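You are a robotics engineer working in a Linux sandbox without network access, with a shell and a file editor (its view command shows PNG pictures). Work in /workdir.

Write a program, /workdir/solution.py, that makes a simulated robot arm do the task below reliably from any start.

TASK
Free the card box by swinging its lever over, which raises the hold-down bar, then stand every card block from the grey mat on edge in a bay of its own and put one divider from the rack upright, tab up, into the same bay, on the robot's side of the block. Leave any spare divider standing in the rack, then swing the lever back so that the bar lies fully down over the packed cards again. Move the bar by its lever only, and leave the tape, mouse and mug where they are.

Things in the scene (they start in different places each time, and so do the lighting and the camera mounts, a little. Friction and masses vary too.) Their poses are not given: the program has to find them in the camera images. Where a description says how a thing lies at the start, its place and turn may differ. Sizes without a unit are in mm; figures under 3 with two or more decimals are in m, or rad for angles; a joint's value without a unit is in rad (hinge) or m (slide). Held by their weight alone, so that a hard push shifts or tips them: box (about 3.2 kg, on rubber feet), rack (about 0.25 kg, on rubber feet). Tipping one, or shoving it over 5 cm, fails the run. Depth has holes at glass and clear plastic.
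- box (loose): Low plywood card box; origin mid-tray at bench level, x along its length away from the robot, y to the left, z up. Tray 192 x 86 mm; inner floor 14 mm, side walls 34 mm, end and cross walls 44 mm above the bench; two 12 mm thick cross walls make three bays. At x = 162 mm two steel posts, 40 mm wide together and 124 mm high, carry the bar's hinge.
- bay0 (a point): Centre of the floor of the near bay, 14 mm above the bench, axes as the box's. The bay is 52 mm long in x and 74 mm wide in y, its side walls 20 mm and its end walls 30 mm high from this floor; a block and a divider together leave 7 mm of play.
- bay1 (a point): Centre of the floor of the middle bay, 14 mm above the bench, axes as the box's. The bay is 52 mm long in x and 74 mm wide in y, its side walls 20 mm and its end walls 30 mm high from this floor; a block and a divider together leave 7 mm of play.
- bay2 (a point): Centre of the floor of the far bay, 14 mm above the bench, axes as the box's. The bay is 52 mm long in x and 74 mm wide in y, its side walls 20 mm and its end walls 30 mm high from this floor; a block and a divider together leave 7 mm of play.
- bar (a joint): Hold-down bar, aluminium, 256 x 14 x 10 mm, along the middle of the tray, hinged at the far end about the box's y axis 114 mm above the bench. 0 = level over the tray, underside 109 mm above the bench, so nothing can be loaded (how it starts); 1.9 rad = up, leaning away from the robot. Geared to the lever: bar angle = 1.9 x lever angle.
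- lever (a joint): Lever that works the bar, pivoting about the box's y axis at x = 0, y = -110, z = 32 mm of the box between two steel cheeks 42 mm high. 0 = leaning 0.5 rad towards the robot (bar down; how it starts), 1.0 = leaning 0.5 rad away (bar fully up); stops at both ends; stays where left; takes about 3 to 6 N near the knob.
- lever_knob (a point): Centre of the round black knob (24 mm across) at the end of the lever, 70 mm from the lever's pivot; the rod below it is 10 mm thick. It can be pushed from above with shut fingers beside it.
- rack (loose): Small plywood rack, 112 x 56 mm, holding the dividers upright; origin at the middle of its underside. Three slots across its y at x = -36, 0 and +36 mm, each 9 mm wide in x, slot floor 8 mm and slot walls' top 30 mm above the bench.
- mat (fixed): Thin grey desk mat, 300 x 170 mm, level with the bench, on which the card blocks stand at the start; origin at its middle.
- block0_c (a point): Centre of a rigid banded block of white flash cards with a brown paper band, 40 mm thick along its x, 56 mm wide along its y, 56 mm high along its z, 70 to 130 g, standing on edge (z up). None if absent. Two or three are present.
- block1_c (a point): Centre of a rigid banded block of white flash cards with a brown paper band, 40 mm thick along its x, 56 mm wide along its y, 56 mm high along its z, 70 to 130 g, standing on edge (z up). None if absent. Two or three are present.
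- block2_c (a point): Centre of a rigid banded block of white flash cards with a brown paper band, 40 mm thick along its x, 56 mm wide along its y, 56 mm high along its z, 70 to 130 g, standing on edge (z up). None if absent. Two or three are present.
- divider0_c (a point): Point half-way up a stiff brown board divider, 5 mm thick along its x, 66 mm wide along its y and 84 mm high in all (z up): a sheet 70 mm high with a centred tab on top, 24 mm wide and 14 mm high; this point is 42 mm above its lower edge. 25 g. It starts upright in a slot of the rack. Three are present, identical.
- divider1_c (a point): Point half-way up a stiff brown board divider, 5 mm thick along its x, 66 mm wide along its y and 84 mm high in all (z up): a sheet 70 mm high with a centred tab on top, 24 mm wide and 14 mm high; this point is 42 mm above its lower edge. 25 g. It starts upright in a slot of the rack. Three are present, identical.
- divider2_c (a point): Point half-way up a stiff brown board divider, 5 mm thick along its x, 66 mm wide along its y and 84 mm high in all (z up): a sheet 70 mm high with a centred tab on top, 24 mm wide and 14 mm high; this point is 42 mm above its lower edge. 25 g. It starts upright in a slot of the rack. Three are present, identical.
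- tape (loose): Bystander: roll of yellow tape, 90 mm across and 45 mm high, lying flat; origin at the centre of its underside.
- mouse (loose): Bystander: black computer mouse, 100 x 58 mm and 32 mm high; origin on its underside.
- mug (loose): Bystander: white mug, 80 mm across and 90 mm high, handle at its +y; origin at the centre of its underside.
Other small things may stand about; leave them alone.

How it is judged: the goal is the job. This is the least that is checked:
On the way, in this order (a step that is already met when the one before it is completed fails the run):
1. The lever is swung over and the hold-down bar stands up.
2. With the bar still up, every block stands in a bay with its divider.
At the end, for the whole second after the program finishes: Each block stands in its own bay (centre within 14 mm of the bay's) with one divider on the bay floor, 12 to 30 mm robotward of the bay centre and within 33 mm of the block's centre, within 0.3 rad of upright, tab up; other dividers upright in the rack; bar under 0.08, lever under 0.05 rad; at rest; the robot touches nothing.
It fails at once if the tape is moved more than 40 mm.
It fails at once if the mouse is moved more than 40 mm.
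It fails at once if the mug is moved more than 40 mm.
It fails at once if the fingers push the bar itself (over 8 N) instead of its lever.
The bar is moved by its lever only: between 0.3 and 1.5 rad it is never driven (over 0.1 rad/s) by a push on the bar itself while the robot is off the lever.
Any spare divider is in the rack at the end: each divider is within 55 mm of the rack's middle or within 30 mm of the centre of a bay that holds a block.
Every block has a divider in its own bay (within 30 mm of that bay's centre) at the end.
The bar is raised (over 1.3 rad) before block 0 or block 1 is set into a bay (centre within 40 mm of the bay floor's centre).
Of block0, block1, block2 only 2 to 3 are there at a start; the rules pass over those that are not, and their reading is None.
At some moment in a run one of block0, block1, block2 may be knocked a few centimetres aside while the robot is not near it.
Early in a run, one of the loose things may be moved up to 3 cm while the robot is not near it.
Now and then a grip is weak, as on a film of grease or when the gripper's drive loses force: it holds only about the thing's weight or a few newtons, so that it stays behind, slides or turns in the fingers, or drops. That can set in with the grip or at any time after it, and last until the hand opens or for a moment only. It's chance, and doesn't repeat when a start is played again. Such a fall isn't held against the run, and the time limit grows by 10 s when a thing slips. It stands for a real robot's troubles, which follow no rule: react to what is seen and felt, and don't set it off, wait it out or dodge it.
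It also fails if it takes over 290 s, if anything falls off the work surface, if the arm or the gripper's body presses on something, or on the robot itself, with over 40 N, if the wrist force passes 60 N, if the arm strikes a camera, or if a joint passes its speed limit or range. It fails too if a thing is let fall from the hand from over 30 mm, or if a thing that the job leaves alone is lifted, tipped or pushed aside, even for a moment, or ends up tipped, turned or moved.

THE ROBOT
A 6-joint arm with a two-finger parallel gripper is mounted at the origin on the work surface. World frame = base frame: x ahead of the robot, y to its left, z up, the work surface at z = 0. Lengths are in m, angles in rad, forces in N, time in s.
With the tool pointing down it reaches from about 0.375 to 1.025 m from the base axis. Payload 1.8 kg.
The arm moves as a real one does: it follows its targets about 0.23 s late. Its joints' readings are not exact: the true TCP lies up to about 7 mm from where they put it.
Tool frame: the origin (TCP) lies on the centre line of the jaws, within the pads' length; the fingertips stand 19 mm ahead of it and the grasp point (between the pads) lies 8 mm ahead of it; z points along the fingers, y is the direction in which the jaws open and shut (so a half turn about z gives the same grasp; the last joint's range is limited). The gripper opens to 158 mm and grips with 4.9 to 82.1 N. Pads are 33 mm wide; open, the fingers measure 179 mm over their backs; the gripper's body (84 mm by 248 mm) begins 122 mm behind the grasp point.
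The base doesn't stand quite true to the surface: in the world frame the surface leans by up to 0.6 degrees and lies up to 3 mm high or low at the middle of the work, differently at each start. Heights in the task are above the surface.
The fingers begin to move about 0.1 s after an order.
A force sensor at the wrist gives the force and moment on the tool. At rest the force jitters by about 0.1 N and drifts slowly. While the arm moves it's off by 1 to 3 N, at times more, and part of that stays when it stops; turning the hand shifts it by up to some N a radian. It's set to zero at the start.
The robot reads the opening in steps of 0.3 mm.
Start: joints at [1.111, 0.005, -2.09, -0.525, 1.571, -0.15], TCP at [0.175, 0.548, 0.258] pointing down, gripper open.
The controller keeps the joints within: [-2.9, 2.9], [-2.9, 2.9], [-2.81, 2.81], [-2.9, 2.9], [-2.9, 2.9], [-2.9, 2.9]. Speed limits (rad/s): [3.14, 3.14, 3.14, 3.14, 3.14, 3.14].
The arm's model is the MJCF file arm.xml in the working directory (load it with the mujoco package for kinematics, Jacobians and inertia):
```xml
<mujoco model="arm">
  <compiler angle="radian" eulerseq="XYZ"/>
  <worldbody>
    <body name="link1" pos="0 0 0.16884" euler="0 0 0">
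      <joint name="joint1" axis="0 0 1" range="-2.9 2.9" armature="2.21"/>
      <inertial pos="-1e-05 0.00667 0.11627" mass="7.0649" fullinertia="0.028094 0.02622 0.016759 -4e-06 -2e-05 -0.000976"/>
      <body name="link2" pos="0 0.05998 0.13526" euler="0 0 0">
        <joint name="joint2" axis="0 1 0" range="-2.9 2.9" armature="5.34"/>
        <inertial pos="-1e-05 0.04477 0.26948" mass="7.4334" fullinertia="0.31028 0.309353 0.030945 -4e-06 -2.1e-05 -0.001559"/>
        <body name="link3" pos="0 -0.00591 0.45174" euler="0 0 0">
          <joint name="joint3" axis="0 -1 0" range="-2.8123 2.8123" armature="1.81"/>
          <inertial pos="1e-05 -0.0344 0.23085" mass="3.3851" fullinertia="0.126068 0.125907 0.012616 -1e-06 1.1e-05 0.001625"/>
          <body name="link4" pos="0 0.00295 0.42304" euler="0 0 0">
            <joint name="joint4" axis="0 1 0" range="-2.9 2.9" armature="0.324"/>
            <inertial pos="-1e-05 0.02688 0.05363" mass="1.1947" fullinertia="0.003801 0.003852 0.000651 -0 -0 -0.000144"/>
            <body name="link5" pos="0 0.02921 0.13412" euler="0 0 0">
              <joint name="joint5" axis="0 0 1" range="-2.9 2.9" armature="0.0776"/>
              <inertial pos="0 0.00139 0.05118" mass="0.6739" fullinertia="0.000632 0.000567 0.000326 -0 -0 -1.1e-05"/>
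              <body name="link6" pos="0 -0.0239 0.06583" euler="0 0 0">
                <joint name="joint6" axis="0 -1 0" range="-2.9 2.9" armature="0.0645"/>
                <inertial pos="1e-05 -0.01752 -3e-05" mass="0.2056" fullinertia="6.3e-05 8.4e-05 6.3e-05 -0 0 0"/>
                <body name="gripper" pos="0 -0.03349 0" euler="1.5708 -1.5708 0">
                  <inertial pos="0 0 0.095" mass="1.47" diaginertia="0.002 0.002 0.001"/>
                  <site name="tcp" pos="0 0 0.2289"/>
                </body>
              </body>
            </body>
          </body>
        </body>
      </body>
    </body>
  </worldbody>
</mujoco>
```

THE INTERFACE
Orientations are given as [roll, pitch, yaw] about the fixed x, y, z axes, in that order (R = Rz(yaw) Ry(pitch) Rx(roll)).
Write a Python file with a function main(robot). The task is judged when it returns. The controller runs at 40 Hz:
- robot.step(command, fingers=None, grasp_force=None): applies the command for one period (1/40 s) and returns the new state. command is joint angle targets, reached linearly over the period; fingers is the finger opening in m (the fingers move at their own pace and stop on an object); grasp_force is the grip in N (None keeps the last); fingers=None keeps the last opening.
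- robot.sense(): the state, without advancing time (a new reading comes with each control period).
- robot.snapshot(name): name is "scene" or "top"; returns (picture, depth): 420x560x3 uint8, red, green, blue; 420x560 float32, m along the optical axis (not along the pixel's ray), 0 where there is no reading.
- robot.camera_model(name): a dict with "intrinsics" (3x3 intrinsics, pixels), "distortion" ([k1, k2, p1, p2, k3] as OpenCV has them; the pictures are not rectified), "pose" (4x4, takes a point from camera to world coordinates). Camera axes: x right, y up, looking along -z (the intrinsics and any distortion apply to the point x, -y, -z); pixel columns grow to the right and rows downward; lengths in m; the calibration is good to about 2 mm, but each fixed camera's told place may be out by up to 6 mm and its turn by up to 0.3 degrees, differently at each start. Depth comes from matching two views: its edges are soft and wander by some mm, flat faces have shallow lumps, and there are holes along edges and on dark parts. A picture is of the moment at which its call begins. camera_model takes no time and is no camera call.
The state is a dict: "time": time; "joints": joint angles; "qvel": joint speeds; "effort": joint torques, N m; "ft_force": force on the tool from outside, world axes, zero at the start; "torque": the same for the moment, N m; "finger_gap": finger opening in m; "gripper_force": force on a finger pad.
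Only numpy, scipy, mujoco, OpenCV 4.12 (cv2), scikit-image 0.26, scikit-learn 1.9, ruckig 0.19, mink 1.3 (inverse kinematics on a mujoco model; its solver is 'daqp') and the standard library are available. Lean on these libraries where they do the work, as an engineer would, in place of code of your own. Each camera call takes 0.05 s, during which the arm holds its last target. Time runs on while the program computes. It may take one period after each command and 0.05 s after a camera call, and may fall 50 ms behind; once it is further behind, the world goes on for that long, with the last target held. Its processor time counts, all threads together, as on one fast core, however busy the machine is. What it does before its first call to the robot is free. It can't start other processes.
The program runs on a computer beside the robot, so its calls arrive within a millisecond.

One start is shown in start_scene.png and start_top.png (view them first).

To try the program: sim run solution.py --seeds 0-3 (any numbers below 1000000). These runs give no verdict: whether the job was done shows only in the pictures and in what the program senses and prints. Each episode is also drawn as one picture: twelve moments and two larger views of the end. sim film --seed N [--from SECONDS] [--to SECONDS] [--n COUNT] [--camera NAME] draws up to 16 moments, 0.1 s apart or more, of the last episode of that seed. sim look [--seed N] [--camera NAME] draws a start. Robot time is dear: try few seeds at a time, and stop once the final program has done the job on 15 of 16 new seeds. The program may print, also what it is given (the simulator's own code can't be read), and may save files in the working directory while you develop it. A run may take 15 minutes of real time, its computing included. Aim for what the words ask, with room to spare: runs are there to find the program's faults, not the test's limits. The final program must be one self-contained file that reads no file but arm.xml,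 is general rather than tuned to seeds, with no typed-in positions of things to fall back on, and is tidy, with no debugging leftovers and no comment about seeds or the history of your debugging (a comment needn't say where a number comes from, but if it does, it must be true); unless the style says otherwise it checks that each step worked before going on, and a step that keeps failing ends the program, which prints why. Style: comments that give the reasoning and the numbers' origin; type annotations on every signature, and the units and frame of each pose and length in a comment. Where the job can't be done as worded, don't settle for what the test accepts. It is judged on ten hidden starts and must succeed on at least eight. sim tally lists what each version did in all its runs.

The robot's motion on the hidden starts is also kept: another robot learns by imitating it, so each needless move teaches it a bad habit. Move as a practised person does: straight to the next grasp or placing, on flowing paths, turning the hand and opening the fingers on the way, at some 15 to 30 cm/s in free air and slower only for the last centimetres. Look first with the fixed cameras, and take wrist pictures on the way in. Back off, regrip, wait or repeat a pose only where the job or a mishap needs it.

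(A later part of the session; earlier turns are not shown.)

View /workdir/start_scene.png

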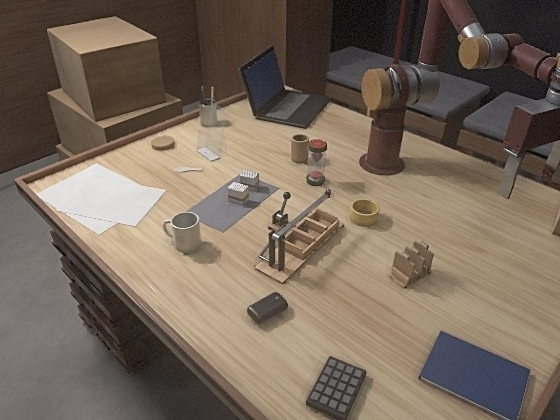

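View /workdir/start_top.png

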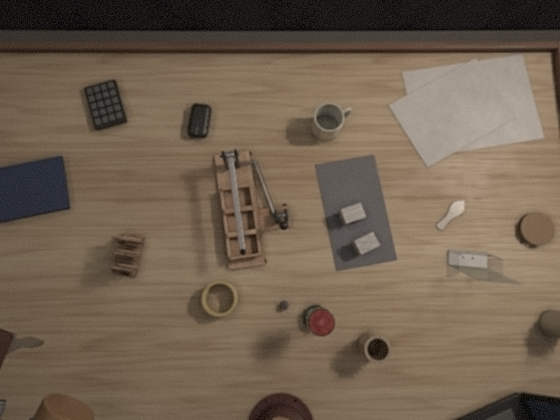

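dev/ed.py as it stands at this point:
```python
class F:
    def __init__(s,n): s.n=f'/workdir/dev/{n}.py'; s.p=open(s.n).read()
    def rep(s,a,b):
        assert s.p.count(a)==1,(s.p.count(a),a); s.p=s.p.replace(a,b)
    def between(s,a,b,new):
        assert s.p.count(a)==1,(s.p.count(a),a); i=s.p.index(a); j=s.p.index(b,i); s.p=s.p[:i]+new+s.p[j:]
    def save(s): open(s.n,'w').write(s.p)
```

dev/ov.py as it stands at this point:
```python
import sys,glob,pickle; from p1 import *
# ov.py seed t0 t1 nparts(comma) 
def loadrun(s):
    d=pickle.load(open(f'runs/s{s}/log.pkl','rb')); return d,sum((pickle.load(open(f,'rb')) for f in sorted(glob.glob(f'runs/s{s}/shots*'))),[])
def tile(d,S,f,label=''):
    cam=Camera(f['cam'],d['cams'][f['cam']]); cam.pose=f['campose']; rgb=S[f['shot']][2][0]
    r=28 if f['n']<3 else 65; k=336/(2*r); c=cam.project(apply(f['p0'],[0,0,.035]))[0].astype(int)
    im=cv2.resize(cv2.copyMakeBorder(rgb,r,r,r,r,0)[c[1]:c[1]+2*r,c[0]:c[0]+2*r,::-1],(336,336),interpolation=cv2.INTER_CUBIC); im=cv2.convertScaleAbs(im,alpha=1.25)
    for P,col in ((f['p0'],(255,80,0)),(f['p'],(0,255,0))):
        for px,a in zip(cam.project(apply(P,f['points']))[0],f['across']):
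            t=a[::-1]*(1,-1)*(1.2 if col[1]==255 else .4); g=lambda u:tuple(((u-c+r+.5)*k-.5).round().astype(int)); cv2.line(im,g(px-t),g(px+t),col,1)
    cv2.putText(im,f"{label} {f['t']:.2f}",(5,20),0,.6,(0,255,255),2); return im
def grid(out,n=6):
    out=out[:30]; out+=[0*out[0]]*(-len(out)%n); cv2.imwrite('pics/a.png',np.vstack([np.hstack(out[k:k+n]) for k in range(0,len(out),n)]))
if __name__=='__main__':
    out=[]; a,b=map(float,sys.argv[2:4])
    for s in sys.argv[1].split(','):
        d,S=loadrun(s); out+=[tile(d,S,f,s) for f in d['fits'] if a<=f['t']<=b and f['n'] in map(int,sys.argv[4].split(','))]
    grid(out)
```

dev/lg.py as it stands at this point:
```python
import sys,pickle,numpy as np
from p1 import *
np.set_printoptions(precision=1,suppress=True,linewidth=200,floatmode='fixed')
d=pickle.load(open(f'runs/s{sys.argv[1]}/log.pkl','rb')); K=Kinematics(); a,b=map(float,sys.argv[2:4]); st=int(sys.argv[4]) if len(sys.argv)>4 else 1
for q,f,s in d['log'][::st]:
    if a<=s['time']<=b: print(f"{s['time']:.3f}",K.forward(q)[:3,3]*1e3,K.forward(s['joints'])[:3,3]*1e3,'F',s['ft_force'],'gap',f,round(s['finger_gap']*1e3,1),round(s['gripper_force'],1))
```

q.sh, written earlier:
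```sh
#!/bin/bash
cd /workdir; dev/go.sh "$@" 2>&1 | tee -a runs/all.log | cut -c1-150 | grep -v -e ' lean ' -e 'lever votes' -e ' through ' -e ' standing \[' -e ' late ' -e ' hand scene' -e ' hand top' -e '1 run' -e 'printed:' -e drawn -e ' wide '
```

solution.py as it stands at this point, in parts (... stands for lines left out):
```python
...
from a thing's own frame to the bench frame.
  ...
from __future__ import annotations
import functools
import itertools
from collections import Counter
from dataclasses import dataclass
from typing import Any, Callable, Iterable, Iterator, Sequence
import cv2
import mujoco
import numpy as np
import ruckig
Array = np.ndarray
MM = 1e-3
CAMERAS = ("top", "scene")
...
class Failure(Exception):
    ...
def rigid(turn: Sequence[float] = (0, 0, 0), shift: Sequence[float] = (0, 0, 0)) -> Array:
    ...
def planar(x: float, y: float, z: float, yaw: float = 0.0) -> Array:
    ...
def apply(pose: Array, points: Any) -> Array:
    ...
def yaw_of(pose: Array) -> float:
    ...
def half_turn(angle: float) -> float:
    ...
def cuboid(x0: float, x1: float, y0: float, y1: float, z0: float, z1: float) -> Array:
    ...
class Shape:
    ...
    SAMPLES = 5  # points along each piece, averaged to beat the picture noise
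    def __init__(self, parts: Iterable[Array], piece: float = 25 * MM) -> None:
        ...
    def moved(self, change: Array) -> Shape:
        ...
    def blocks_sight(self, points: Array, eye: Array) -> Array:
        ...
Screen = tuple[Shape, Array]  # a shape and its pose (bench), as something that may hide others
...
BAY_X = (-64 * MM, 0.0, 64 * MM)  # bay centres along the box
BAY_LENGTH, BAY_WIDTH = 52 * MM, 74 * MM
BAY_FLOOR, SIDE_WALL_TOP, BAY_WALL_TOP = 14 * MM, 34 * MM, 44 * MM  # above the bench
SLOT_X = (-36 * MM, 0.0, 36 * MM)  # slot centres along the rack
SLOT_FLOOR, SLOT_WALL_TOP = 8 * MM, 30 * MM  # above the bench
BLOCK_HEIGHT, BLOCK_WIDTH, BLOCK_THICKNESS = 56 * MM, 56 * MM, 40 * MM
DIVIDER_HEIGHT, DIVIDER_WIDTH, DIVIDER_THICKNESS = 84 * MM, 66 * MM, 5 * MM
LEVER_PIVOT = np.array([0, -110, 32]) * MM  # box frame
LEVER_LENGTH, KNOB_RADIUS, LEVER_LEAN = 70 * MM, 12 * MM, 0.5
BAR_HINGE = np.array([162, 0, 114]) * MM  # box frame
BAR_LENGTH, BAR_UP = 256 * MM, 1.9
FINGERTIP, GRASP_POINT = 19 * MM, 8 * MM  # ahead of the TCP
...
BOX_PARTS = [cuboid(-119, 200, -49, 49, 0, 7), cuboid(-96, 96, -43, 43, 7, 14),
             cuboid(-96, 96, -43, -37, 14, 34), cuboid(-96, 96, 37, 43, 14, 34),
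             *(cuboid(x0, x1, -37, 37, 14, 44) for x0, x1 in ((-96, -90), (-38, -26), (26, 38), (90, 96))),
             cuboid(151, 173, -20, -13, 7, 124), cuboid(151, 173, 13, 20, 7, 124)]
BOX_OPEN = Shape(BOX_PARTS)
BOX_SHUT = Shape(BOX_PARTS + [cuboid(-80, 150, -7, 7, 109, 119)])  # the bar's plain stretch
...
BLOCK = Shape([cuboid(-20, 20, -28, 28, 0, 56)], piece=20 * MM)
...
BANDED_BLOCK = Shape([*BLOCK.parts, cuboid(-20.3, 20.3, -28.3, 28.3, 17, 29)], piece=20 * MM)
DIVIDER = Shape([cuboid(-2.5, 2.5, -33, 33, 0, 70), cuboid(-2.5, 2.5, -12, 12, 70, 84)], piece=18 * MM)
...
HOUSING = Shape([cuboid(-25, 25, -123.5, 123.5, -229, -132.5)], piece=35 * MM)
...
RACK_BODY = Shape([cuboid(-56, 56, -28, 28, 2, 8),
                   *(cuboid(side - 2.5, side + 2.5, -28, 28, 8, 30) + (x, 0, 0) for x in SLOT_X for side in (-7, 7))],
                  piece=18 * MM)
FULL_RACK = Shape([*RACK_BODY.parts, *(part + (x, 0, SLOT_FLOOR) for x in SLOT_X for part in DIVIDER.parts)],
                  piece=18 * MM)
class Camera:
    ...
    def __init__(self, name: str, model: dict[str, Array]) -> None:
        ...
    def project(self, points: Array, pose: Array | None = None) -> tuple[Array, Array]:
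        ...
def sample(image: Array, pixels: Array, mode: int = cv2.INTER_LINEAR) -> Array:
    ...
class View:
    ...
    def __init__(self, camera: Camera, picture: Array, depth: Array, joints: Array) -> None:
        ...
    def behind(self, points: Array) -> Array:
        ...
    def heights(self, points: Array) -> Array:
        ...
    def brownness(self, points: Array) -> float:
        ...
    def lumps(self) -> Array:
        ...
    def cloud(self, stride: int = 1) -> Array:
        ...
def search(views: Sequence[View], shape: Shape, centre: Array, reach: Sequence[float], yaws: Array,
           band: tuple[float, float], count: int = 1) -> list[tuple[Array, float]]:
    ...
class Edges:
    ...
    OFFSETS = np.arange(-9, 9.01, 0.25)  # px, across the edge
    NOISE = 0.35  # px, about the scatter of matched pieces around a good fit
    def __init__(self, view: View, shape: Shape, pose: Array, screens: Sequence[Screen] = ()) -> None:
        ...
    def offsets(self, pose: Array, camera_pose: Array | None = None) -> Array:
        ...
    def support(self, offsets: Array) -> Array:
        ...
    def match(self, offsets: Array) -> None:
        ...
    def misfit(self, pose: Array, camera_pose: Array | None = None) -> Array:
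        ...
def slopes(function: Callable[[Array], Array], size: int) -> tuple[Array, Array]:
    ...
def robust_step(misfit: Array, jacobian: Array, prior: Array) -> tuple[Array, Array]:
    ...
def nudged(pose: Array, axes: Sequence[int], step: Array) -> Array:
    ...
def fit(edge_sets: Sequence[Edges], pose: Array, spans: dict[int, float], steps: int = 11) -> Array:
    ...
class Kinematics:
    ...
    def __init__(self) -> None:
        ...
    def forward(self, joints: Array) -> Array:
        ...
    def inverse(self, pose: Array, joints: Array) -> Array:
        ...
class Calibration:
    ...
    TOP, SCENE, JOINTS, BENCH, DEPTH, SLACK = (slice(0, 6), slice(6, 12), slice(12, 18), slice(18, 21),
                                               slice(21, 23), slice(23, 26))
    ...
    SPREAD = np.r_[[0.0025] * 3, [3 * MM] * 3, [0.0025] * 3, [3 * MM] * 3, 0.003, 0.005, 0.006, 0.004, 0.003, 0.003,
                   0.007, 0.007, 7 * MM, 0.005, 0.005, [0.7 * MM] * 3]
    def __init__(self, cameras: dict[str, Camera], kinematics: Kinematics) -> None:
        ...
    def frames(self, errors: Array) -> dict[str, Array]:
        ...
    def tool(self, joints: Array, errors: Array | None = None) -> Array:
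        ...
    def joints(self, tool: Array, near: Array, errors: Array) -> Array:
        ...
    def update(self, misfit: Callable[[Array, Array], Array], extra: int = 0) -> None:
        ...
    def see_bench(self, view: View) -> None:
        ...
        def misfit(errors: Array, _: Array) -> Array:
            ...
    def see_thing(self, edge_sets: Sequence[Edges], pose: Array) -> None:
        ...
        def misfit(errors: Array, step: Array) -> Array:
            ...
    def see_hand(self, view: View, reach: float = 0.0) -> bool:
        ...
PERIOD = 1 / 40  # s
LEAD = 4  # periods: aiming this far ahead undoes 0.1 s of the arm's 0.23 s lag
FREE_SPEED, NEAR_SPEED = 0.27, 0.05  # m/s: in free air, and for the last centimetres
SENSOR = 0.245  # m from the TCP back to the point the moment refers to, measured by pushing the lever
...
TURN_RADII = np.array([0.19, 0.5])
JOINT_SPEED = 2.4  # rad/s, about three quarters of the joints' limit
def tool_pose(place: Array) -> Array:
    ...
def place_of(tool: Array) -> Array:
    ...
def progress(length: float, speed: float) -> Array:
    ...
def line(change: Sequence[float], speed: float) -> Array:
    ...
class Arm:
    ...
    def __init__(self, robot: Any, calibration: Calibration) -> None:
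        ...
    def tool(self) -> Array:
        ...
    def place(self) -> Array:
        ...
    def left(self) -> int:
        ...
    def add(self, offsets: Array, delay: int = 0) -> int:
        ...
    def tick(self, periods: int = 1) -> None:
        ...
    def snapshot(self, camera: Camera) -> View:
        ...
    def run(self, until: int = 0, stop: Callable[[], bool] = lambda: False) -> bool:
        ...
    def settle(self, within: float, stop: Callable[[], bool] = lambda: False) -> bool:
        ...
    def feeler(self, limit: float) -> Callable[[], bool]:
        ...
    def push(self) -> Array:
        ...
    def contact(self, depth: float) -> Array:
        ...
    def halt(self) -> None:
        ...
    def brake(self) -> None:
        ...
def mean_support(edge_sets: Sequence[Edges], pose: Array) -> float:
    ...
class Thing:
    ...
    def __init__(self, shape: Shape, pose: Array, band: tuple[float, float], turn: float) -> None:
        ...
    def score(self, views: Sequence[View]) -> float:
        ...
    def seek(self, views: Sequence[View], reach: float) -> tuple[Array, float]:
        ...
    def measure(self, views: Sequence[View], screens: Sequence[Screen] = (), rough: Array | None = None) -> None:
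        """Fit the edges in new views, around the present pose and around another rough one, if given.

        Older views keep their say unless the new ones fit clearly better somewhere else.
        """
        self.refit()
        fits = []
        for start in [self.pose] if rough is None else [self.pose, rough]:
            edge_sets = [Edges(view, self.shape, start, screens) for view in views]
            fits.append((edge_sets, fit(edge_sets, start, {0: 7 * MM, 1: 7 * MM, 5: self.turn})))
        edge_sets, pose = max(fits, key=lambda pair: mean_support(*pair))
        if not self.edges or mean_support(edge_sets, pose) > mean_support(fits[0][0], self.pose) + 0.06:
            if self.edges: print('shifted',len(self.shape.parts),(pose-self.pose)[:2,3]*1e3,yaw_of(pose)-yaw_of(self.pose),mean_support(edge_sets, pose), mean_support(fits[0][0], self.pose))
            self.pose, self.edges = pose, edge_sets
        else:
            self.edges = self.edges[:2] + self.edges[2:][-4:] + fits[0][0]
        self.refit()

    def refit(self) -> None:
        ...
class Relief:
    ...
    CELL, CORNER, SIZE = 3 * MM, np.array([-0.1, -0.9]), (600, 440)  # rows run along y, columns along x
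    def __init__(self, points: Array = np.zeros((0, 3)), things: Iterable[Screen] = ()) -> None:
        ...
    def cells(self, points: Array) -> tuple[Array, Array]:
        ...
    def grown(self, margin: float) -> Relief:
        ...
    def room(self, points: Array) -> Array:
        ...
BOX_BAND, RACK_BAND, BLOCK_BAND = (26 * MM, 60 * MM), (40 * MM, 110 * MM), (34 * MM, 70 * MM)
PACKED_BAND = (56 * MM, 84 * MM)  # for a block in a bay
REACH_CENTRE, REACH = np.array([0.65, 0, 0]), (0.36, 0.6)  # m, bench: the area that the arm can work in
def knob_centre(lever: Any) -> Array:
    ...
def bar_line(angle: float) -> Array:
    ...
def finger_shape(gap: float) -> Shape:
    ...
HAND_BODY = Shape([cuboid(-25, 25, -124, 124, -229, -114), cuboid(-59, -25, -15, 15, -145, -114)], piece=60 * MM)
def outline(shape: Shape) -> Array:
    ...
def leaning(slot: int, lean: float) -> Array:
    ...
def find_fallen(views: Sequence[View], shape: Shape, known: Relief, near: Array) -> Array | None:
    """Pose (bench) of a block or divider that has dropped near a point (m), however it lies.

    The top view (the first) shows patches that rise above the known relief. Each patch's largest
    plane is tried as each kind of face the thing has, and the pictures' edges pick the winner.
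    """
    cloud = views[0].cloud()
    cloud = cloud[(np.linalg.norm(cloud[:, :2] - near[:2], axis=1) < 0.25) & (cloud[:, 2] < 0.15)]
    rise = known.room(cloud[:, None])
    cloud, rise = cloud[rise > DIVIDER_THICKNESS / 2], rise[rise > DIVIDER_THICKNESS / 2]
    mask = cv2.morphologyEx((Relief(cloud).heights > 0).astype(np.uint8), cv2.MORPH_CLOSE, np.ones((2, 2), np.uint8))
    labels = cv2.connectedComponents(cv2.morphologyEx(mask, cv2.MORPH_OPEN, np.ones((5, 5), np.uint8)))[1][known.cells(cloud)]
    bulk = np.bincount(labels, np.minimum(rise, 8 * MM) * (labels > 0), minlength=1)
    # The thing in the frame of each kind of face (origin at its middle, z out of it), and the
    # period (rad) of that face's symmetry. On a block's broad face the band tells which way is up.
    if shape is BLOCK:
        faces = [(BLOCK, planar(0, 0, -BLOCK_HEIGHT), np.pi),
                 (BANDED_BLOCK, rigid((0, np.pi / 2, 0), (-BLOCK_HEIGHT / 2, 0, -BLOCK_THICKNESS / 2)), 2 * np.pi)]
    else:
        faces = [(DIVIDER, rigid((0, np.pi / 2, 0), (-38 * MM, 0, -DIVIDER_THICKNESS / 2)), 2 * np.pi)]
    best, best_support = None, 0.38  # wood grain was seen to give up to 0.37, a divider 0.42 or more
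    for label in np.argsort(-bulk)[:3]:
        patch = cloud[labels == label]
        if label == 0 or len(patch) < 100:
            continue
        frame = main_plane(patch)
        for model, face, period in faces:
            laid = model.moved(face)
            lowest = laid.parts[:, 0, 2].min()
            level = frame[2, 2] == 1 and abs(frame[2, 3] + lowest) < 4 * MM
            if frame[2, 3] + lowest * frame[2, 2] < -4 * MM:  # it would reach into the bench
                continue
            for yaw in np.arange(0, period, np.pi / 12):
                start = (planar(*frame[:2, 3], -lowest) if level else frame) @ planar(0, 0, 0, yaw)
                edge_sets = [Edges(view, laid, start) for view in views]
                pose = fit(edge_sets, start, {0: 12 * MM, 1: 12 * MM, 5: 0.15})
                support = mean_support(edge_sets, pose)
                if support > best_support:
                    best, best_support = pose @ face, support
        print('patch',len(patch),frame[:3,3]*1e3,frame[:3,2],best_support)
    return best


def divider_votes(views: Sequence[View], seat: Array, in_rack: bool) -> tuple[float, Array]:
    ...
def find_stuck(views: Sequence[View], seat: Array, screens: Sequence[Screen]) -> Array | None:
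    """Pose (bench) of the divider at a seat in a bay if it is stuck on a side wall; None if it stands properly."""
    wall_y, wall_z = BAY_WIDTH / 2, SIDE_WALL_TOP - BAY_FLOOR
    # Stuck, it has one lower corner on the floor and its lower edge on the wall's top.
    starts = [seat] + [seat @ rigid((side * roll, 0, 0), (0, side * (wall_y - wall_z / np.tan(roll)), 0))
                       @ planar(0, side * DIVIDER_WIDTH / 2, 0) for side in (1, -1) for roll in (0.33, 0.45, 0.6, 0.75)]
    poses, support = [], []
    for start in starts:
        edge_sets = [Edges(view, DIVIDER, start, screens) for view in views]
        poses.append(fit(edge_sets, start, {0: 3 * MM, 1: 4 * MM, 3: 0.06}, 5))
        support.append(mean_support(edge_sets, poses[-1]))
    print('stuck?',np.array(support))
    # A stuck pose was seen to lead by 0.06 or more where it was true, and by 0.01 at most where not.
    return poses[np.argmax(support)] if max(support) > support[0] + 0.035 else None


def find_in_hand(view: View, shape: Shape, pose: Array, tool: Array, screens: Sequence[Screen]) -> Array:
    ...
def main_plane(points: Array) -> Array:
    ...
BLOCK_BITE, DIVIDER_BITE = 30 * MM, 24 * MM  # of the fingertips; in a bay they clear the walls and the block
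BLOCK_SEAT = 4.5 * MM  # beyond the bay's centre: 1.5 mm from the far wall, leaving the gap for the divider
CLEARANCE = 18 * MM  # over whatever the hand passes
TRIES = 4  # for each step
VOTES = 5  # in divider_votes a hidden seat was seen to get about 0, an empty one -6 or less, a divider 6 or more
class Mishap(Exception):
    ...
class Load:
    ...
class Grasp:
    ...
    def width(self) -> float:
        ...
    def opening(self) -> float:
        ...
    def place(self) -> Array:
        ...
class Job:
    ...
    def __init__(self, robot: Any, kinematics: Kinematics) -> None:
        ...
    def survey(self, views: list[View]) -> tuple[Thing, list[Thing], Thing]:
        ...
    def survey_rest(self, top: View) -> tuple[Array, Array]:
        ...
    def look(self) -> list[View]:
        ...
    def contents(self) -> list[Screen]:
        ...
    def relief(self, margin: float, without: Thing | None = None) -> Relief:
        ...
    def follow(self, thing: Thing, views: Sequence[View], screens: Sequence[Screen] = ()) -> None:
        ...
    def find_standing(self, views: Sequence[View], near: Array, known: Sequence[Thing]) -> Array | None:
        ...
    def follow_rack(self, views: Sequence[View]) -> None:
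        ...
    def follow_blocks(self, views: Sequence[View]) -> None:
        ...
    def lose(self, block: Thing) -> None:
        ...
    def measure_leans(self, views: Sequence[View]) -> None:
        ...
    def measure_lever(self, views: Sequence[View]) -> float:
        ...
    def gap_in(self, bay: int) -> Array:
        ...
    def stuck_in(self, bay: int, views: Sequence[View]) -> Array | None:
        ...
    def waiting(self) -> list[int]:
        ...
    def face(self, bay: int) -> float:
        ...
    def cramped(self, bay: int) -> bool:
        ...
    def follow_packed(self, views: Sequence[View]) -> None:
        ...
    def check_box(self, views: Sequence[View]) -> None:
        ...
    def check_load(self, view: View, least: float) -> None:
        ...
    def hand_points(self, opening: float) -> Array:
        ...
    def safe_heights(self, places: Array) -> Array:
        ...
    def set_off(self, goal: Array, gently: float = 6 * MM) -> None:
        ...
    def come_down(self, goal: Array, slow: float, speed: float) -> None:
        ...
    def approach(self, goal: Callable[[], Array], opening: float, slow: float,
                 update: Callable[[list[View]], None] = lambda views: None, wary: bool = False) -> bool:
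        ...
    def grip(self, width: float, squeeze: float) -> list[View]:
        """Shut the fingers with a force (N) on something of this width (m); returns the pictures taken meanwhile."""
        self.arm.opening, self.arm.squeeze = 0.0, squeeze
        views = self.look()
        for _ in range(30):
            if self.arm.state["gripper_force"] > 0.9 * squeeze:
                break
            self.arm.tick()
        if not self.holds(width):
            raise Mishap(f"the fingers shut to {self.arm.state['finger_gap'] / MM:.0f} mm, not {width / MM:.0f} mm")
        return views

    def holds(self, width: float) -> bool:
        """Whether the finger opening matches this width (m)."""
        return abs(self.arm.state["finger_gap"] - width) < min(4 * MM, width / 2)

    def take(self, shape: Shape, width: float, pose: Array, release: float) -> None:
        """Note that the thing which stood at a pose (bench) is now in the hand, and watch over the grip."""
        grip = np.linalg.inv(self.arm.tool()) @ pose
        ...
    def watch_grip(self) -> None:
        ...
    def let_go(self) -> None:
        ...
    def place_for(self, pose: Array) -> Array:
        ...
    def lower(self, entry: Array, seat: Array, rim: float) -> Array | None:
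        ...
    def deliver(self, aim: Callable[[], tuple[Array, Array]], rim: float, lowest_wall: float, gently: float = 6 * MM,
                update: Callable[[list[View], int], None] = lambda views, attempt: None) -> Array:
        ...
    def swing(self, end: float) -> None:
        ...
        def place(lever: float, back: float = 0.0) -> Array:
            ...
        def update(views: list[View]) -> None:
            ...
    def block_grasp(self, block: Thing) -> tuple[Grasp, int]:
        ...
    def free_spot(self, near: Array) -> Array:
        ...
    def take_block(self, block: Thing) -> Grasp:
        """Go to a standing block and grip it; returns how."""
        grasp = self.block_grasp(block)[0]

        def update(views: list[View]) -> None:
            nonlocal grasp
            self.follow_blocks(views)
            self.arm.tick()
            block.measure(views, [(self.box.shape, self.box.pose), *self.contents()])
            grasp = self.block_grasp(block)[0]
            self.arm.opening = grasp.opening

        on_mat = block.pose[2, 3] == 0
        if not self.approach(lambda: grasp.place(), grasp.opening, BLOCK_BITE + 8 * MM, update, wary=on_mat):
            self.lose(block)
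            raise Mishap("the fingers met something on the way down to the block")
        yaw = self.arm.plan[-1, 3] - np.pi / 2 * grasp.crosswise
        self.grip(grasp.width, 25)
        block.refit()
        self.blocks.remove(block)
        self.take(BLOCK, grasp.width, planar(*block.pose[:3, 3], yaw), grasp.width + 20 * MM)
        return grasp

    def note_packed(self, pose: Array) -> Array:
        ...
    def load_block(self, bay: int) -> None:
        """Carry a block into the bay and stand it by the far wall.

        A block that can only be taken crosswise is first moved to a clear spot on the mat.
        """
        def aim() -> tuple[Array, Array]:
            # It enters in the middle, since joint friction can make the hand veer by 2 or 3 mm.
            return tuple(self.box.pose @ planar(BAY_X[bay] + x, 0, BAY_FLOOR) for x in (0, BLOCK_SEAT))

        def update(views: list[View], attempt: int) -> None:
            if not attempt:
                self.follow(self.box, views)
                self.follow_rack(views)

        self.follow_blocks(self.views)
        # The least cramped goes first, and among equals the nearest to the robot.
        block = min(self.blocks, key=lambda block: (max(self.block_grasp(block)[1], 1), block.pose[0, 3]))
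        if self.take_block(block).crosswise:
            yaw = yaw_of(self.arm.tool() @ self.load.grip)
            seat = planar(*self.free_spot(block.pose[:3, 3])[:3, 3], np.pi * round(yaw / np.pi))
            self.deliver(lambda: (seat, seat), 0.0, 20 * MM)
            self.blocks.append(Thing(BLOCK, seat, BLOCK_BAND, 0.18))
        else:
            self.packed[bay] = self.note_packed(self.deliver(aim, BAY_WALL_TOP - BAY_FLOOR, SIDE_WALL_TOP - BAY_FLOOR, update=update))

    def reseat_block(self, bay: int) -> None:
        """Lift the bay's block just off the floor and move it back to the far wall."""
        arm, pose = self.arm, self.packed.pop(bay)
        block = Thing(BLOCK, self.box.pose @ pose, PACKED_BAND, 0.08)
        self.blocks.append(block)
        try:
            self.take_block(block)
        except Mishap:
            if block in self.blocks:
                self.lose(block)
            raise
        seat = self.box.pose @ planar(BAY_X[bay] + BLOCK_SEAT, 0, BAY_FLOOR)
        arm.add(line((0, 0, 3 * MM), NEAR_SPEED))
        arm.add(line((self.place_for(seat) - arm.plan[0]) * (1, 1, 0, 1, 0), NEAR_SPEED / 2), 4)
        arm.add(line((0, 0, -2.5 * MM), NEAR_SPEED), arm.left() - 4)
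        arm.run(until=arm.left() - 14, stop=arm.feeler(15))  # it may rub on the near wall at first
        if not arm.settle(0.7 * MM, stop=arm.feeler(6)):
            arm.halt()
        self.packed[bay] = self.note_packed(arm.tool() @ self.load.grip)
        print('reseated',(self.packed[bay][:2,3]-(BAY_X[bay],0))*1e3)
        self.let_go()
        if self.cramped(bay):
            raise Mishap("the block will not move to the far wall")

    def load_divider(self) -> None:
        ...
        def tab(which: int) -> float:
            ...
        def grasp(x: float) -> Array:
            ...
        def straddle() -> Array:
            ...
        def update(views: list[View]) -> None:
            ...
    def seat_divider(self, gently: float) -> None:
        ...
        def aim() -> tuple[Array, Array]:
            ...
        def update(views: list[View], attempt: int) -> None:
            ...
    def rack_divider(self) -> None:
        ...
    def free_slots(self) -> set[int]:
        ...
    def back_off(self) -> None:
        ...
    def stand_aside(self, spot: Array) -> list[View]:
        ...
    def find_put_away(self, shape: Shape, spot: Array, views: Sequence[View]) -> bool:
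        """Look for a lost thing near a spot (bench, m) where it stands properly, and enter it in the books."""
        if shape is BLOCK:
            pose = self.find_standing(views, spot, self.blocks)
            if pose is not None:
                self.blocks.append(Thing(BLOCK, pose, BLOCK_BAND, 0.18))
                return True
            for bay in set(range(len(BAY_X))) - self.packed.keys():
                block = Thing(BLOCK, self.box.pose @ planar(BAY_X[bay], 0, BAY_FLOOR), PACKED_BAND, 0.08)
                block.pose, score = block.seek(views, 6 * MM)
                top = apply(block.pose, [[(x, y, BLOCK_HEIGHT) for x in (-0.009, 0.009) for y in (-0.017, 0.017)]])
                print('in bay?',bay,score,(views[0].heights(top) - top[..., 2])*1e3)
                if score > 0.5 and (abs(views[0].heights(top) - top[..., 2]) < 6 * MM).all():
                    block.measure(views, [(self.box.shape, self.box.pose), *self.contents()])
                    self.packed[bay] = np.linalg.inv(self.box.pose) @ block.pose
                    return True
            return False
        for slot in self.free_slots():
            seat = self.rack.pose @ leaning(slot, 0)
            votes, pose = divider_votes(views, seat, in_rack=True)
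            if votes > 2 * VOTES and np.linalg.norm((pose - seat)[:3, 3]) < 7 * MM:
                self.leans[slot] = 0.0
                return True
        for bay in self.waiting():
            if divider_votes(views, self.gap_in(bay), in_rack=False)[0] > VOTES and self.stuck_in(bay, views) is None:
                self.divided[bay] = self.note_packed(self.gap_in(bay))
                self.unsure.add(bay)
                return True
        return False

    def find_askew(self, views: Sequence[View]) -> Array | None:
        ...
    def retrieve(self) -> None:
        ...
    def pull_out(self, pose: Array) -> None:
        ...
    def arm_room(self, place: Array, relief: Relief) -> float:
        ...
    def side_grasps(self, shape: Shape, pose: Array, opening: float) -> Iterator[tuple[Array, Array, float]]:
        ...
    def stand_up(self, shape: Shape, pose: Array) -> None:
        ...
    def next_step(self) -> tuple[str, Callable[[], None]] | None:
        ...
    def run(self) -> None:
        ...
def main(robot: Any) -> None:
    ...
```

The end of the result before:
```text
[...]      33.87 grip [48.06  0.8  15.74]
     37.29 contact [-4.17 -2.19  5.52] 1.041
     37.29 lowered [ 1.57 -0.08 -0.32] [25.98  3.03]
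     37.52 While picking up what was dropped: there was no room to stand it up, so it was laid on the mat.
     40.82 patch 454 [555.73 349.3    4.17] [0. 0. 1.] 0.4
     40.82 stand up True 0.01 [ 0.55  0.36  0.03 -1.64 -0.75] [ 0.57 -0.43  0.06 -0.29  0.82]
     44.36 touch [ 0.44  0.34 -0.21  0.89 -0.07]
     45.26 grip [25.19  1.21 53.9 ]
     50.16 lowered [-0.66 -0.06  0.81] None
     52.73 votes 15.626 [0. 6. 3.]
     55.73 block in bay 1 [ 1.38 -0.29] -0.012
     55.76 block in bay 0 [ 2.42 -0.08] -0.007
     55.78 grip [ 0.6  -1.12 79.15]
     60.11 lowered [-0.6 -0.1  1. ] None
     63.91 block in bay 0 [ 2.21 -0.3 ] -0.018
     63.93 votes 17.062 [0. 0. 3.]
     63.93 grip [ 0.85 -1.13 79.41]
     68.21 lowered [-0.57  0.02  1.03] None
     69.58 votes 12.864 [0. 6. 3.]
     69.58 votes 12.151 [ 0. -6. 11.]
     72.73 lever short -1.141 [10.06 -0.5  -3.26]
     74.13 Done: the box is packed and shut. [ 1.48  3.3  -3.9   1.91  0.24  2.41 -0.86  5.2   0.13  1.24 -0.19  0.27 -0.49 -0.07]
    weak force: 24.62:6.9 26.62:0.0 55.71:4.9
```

```bash
cd /workdir/dev; python - <<'E'
from ed import F
f=F('p2')
f.rep("0.38  # wood grain was seen to give up to 0.37, a divider 0.42 or more","0.33  # a fallen divider was seen to get 0.4 or more")
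f.save()
E
cd ..; echo "{3:2.75}" > dev/drop.txt; EXTRA=dev/x_drop.py dev/q.sh 30 | grep -v -e 'votes -' | sed -n '1,2p;13,$p';  echo "{2:2.15}" > dev/drop.txt; EXTRA=dev/x_drop.py dev/q.sh 25 | grep -v -e 'votes -' | sed -n '1,2p;9,$p'
```

```text
seed 30: ran (47.2 s, 0.8 s of it while the program computed)
  peaks (forces smoothed over 0.04 s; joint_speed as a share of its limit): {'wrist_N': 29.3, 'joint_speed': 0.34}
     21.25 contact [-8.84  1.98 14.16] 28.763
     21.25 lowered [-3.24 -1.15 29.26] [ 46.19 -15.37]
     22.05 in hand [-0.82 -0.   -4.25] [ 0.    0.02 -0.  ] 23 0.48 0.065
     22.77 contact [-5.87  1.41  9.91] 27.802
     22.77 lowered [-3.49 -0.05 28.3 ] [33.42 -8.06]
     23.52 in hand [ 4.57 -0.   -1.04] [ 0.   -0.12  0.  ] 23 0.582 0.084
     24.96 lowered [-0.29 -0.5   0.89] None
     28.71 block in bay 1 [-1.32 -0.38] 0.039
     28.73 block in bay 0 [-2.12 -0.21] -0.042
     28.76 grip [-0.97  0.32 79.31]
     31.23 INJECT
     31.53 While putting in divider 1: the load has slipped from the fingers.
     32.41 votes 10.745 [ 0.  6. 11.]
     32.43 stuck? [0.58 0.43 0.38 0.4  0.34 0.53 0.45 0.37 0.37]
     35.53 block in bay 0 [-1.86 -0.35] -0.038
     35.56 votes 18.913 [ 0.  6. 11.]
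     35.58 stuck? [0.55 0.45 0.41 0.42 0.42 0.45 0.38 0.38 0.38]
     35.61 grip [-0.31 -0.08 79.2 ]
     39.81 lowered [-0.56  0.09  1.03] None
     41.18 votes 22.03 [ 0. -6. 11.]
     41.21 stuck? [0.54 0.44 0.41 0.38 0.46 0.44 0.48 0.41 0.48]
     41.23 votes 8.827 [ 0.  0. 11.]
     44.38 lever short -1.078 [ 9.45 -0.49 -1.64]
     45.78 Done: the box is packed and shut. [ 1.4   1.5  -4.77  0.35 -1.04  0.55  5.06  5.07  9.69 -1.87  2.63  0.5  -2.52 -0.79]
    weak force: 28.68:8.4 31.43:0.0 35.51:5.1
seed 25: ran (53.33 s, 1.2 s of it while the program computed)
  peaks (forces smoothed over 0.04 s; joint_speed as a share of its limit): {'wrist_N': 16.14, 'joint_speed': 0.61}
     17.11 lowered [-0.06 -0.98  0.66] None
     21.41 grip [-0.05 -0.01 45.44]
     23.33 INJECT
     23.61 in hand [ 0.89 -0.    0.18] [-0.   -0.02  0.  ] 23 0.619 0.006
     23.71 While putting a block into bay 1: the load has slipped from the fingers.
     26.98 grip [ 0.2  -0.13 45.58]
     27.96 in hand [-1.84 -0.    0.07] [ 0.    0.05 -0.  ] 23 0.529 0.012
     29.67 lowered [-0.31 -0.4   0.92] None
     33.17 block in bay 1 [ 0.41 -0.27] -0.007
     33.19 block in bay 0 [-0.75  1.37] -0.013
     33.22 grip [ 0.37 -0.45 79.58]
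     37.12 lowered [-0.56  0.36  0.71] None
     40.52 block in bay 0 [-0.93  1.29] 0.004
     40.54 votes 19.328 [ 0. -6. 11.]
     40.54 grip [ 0.16 -0.32 79.75]
     44.32 contact [-5.24  2.99 13.4 ] 4.752
     44.32 lowered [0.57 0.17 5.25] [ 55.38 -32.13]
     45.72 votes 13.317 [ 0. -6.  3.]
     45.72 votes 9.7 [  0. -12.  11.]
     45.74 stuck? [0.45 0.46 0.43 0.39 0.42 0.49 0.43 0.32 0.38]
     45.77 While shutting the box: no divider is to be seen standing in bay 0.
     46.72 votes 7.765 [0. 6. 3.]
     46.74 stuck? [0.48 0.35 0.39 0.36 0.39 0.48 0.42 0.3  0.36]
     47.04 votes 16.413 [ 0. -6.  3.]
     47.04 votes 11.66 [ 0. -6.  3.]
     47.07 stuck? [0.48 0.39 0.37 0.38 0.4  0.47 0.4  0.3  0.34]
     50.27 lever short -1.278 [ 9.7  -1.76 -3.03]
     51.69 Done: the box is packed and shut. [  0.31   4.53  -6.15  -2.12   0.83   1.88   3.61 -11.57  -1.25  -1.06   0.17  -0.41  -0.75  -0.96]
    weak force: 23.68:0.0 41.24:4.8 41.32:1.7
```

```bash
cd /workdir; python - <<'E'
import pickle
print('\n'.join(l[:150] for l in pickle.load(open('runs/s30/log.pkl','rb'))['lines'] if 7<float(l[:6])<26))
E
python dev/ov.py 30 14 25 1,2; python dev/lg.py 30 20.3 21.4 3
```

View /workdir/pics/a.png

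```text
  8.67 standing [(array([-0.09,  0.  ]), 0.67), (array([ 0., -0.]), 0.56), (array([-0.03, -0.06]), 0.38)]
  8.69 through [array([[-424., -376., -349., -422., -353., -340., -418., -348.,  -14.]]), array([[-503., -468., -451.,   nan,   nan, -276.,  -18.,  -1
  9.24 standing [(array([-0.09,  0.  ]), 0.53), (array([-0.,  0.]), 0.43), (array([-0.05, -0.09]), 0.36)]
  9.27 through [array([[-500., -470., -452., -250., -144.,   nan,  -24.,  -19.,   -5.]])]
  9.29 late [-0.    0.21  0.   -5.15  0.  ] [ 0.33 -1.   62.88  4.45  0.86]
 10.47 grip [-0.06 -0.92 45.9 ]
 11.99 in hand [2.18 0.   1.99] [ 0.   -0.06  0.  ] 25 0.56 0.027
 14.04 lowered [ 0.56 -0.19  0.91] None
 16.09 standing [(array([ 0.  , -0.01]), 0.51), (array([-0.02, -0.04]), 0.34), (array([-0.04, -0.08]), 0.28)]
 16.12 through [array([[-281., -396., -387., -359., -399., -400., -391., -404., -399.]]), array([[-495., -472.,   nan,   nan,   nan,   nan,  -18.,  -1
 16.52 standing [(array([-0.,  0.]), 0.4), (array([0.01, 0.04]), 0.26), (array([-0.03, -0.03]), 0.25)]
 16.54 through [array([[-502., -470., -457.,   nan, -136.,   nan,  -17.,  -13.,   -4.]])]
 16.57 shifted 1 [-4.89  2.87] -0.193 0.513 0.418
 16.57 late [  -4.79    2.63   -0.   -192.15    0.  ] [-1.04  5.13 55.95  2.98  7.25]
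 18.54 grip [-0.5   0.27 46.05]
 20.10 in hand [-1.36  0.   -6.69] [-0.    0.03  0.  ] 20 0.45 0.016
 21.25 contact [-8.84  1.98 14.16] 28.763
 21.25 lowered [-3.24 -1.15 29.26] [ 46.19 -15.37]
 22.05 in hand [-0.82 -0.   -4.25] [ 0.    0.02 -0.  ] 23 0.48 0.065
 22.77 contact [-5.87  1.41  9.91] 27.802
 22.77 lowered [-3.49 -0.05 28.3 ] [33.42 -8.06]
 23.52 in hand [ 4.57 -0.   -1.04] [ 0.   -0.12  0.  ] 23 0.582 0.084
 24.96 lowered [-0.29 -0.5   0.89] None
20.350 [557.6 -40.6 169.2] [556.4 -91.3 183.1] F [ 1.2 -2.2  0.4] gap 0.0 59.8 24.0
20.425 [557.8 -33.4 153.0] [557.4 -74.0 181.4] F [ 1.8  0.4 -1.3] gap 0.0 59.8 24.0
20.500 [557.9 -32.1 134.4] [558.5 -59.4 177.7] F [0.9 0.7 1.4] gap 0.0 59.8 24.0
20.575 [558.1 -33.9 117.3] [560.1 -48.8 168.0] F [-0.3  1.3  1.4] gap 0.0 59.8 24.0
20.650 [558.2 -35.0 104.5] [559.4 -42.7 152.5] F [ 0.2  2.6 -1.4] gap 0.0 59.8 24.0
20.725 [558.3 -35.1  98.6] [558.7 -40.2 136.2] F [ 1.6 -0.7 -2.8] gap 0.0 59.8 24.0
20.800 [558.3 -35.1  98.2] [558.2 -39.4 122.0] F [ 1.8 -0.0 -2.2] gap 0.0 59.8 24.0
20.875 [558.3 -35.1  95.9] [557.5 -38.9 112.1] F [ 0.5 -0.8 -2.8] gap 0.0 59.8 24.0
20.950 [558.4 -35.1  93.0] [558.3 -39.0 107.0] F [ 1.3  0.2 -1.7] gap 0.0 59.8 24.0
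21.025 [558.4 -35.1  90.0] [559.7 -38.4 103.4] F [ 1.6  0.3 -1.2] gap 0.0 59.8 24.0
21.100 [558.4 -35.1  87.0] [559.5 -37.5  99.0] F [ 1.2  0.2 -0.9] gap 0.0 59.8 24.0
21.175 [559.0 -35.1  84.0] [559.1 -36.6  94.7] F [ 0.9 -0.0 -1.3] gap 0.0 59.8 24.0
21.250 [561.4 -35.1  81.0] [559.5 -36.2  91.7] F [-7.8  2.2 13.2] gap 0.0 59.8 24.2
21.325 [559.5 -36.2  94.9] [562.6 -36.4  91.5] F [-13.2   2.3  32.0] gap 0.0 59.8 24.7
21.400 [559.4 -36.1 100.2] [562.7 -36.3  91.5] F [-8.1  1.2 22.0] gap 0.0 59.8 24.4
```

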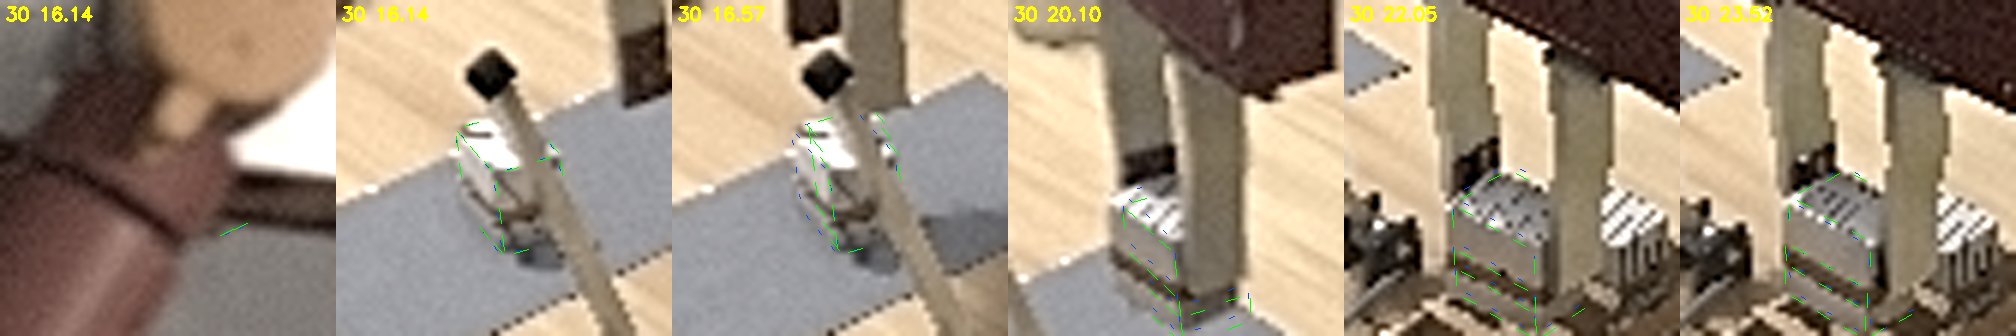

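```bash
cd /workdir/dev; python - <<'E'
from ed import F
f=F('p2')
f.rep("""        if not self.edges or mean_support(edge_sets, pose) > mean_support(fits[0][0], self.pose) + 0.06:
""","""        margin = 0.06 + 2.5 / (sum(len(edges.points) for edges in edge_sets) + 1)  # a few edges fit anywhere
        if not self.edges or mean_support(edge_sets, pose) > mean_support(fits[0][0], self.pose) + margin:
""")
f.rep("    # A stuck pose was seen to lead by 0.06 or more where it was true, and by 0.01 at most where not.\n","    # Where it was true, a stuck pose was seen to lead by 0.06 or more; a false alarm only costs another look.\n")
f.save()
f=F('p3')
f.rep("""        return abs(self.arm.state["finger_gap"] - width) < min(4 * MM, width / 2)""","""        return -min(4 * MM, width / 2) < self.arm.state["finger_gap"] - width < over""")
f.rep('''    def holds(self, width: float) -> bool:
        """Whether the finger opening matches this width (m)."""''','''    def holds(self, width: float, over: float = 4 * MM) -> bool:
        """Whether the finger opening matches this width (m), being at most so much (m) over it."""''')
f.rep("        if not self.holds(width):\n","        if not self.holds(width, over=1.5 * MM):  # any wider, and it sits askew between the pads\n")
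f.between("        on_mat = block.pose[2, 3] == 0\n","        block.refit()",'''        try:
            if not self.approach(lambda: grasp.place(), grasp.opening, BLOCK_BITE + 8 * MM, update, wary=block.pose[2, 3] == 0):
                raise Mishap("the fingers met something on the way down to the block")
            self.grip(grasp.width, 25)
        except Mishap:
            if block in self.blocks:
                self.lose(block)
            raise
        yaw = self.arm.plan[-1, 3] - np.pi / 2 * grasp.crosswise
''')
f.between("        try:\n            self.take_block(block)","        seat = self.box.pose @ planar(BAY_X[bay] + BLOCK_SEAT","        self.take_block(block)\n")
f.rep("""                self.blocks.append(Thing(BLOCK, pose, BLOCK_BAND, 0.18))
                return True
""","""                self.blocks.append(Thing(BLOCK, pose, BLOCK_BAND, 0.18))
                self.blocks[-1].measure(views, [(self.box.shape, self.box.pose)])
                return True
""")
f.save()
E
cd ..; echo "{1:2.05}" > dev/drop.txt; EXTRA=dev/x_drop.py dev/q.sh 33 | grep -v -e 'votes -' ;  echo "{2:1.9}" > dev/drop.txt; EXTRA=dev/x_drop.py dev/q.sh 34 | grep -v -e 'votes -'
```

```text
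seed 33: ran (62.13 s, 1.08 s of it while the program computed)
  peaks (forces smoothed over 0.04 s; joint_speed as a share of its limit): {'wrist_N': 18.8, 'joint_speed': 0.57}
      0.00 box 0.359 blocks [0.84 0.79 0.76]
      0.00 rack [(0.64, 0.26), (0.41, 0.19), (0.41, 0.24), (0.39, 0.09)]
      6.86 lever short -2.71 [-8.6   2.87  8.24]
     11.26 grip [ 0.27 -1.33 45.58]
     12.73 in hand [-0.89  0.    0.71] [-0.    0.02 -0.  ] 23 0.576 0.006
     13.11 INJECT
     13.38 While putting a block into bay 0: the load has slipped from the fingers.
     14.33 in bay? 0 0.568 [[368.22 353.02 371.77 348.38]]
     14.33 in bay? 1 0.102 [[373.33    nan 344.73 -38.39]]
     14.33 in bay? 2 0.0 [[-54.92 -53.38 -55.42 -53.96]]
     16.42 in bay? 0 0.687 [[-2.15  1.64 -1.06 -2.05]]
     19.17 grip [ 0.21  0.08 45.23]
     20.34 reseated [3.74 0.03]
     23.97 grip [ 0.1   0.79 45.44]
     25.52 in hand [-0.43 -0.    0.62] [-0.    0.01  0.  ] 23 0.613 0.003
     27.14 lowered [-0.46 -0.02  1.06] None
     30.87 grip [-0.45  0.55 45.5 ]
     32.49 in hand [-0.42  0.    0.27] [-0.    0.01 -0.  ] 23 0.626 0.0
     34.12 lowered [-0.36 -0.14  1.11] None
     37.64 block in bay 2 [ 1.18 -1.31] -0.0
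     37.67 block in bay 1 [ 1.38 -0.85] -0.015
     37.69 block in bay 0 [0.06 0.64] -0.005
     37.72 grip [ 0.75 -0.01 79.42]
     41.27 lowered [-0.62  0.18  0.94] None
     44.34 block in bay 1 [ 1.15 -1.06] -0.017
     44.37 block in bay 0 [-0.07  0.79] -0.002
     44.39 votes 16.261 [ 0.  0. 11.]
     44.39 grip [ 1.07 -0.02 79.49]
     47.89 lowered [-0.6   0.17  0.99] None
     50.92 block in bay 0 [0.02 0.4 ] -0.013
     50.94 votes 17.972 [ 0.  6. 11.]
     50.94 votes 14.006 [ 0.  0. 11.]
     50.94 grip [ 0.97 -0.17 79.59]
     54.57 lowered [-0.59  0.25  0.75] None
     55.92 votes 15.455 [ 0.  0. 11.]
     55.92 votes 15.359 [ 0.  6. 11.]
     55.92 votes 12.678 [ 0. -6. 11.]
     59.04 lever short -1.024 [ 9.05 -1.54 -2.86]
     60.44 Done: the box is packed and shut. [ 0.54  1.03 -6.93  0.66 -0.36  0.99  2.97 -9.66 -6.01  4.38  2.22 -0.27 -2.54 -0.96]
seed 34: ran (31.44 s, 1.07 s of it while the program computed)
  peaks (forces smoothed over 0.04 s; joint_speed as a share of its limit): {'wrist_N': 36.67, 'joint_speed': 0.33}
      0.00 box 0.361 blocks [0.82 0.77 0.39]
      0.00 rack [(0.68, 0.21), (0.49, 0.21), (0.42, 0.21), (0.37, 0.09)]
      3.52 shifted 11 [-18.75   9.27] 0.001 0.603 0.371
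      7.25 lever short -1.056 [-7.5   0.52  6.88]
     11.05 grip [-0.31 -0.45 45.22]
     12.72 in hand [-2.17  0.    1.03] [ 0.    0.06 -0.  ] 23 0.576 0.013
     14.35 contact [-4.91 -0.2   7.25] 0.687
     14.35 lowered [-0.23 -0.01  1.19] [40.64 23.4 ]
     18.38 grip [-0.44 -0.22 45.91]
     20.05 INJECT
     20.15 in hand [-1.92  0.    0.51] [-0.    0.05  0.  ] 17 0.535 0.037
     20.43 While putting a block into bay 1: the load has slipped from the fingers.
     21.43 in bay? 1 -0.061 [[418.01 437.64 406.87 433.71]]
     21.43 in bay? 2 0.011 [[438.82 440.18 425.04 439.99]]
     23.72 in bay? 1 -0.035 [[-52.91 -58.01 -53.56 -55.09]]
     23.72 in bay? 2 -0.008 [[-55.62 -56.81 -55.85 -55.35]]
     23.72 patch 448 [481.64 -35.65  75.01] [-0.19 -0.49  0.85] 0.487
     23.72 stand up True -0.016 [ 0.48 -0.02  0.06 -0.1  -0.  ] [ 0.58 -0.34  0.04  0.08  0.16]
     26.55 While picking up what was dropped: the fingers shut to 65 mm, not 56 mm.
     27.98 in bay? 1 -0.105 [[-28.   -56.43    nan 234.38]]
     27.98 in bay? 2 0.007 [[320.53 321.1  322.29 320.38]]
     30.04 Stopped: a block stands where the fingers cannot get around it.
```

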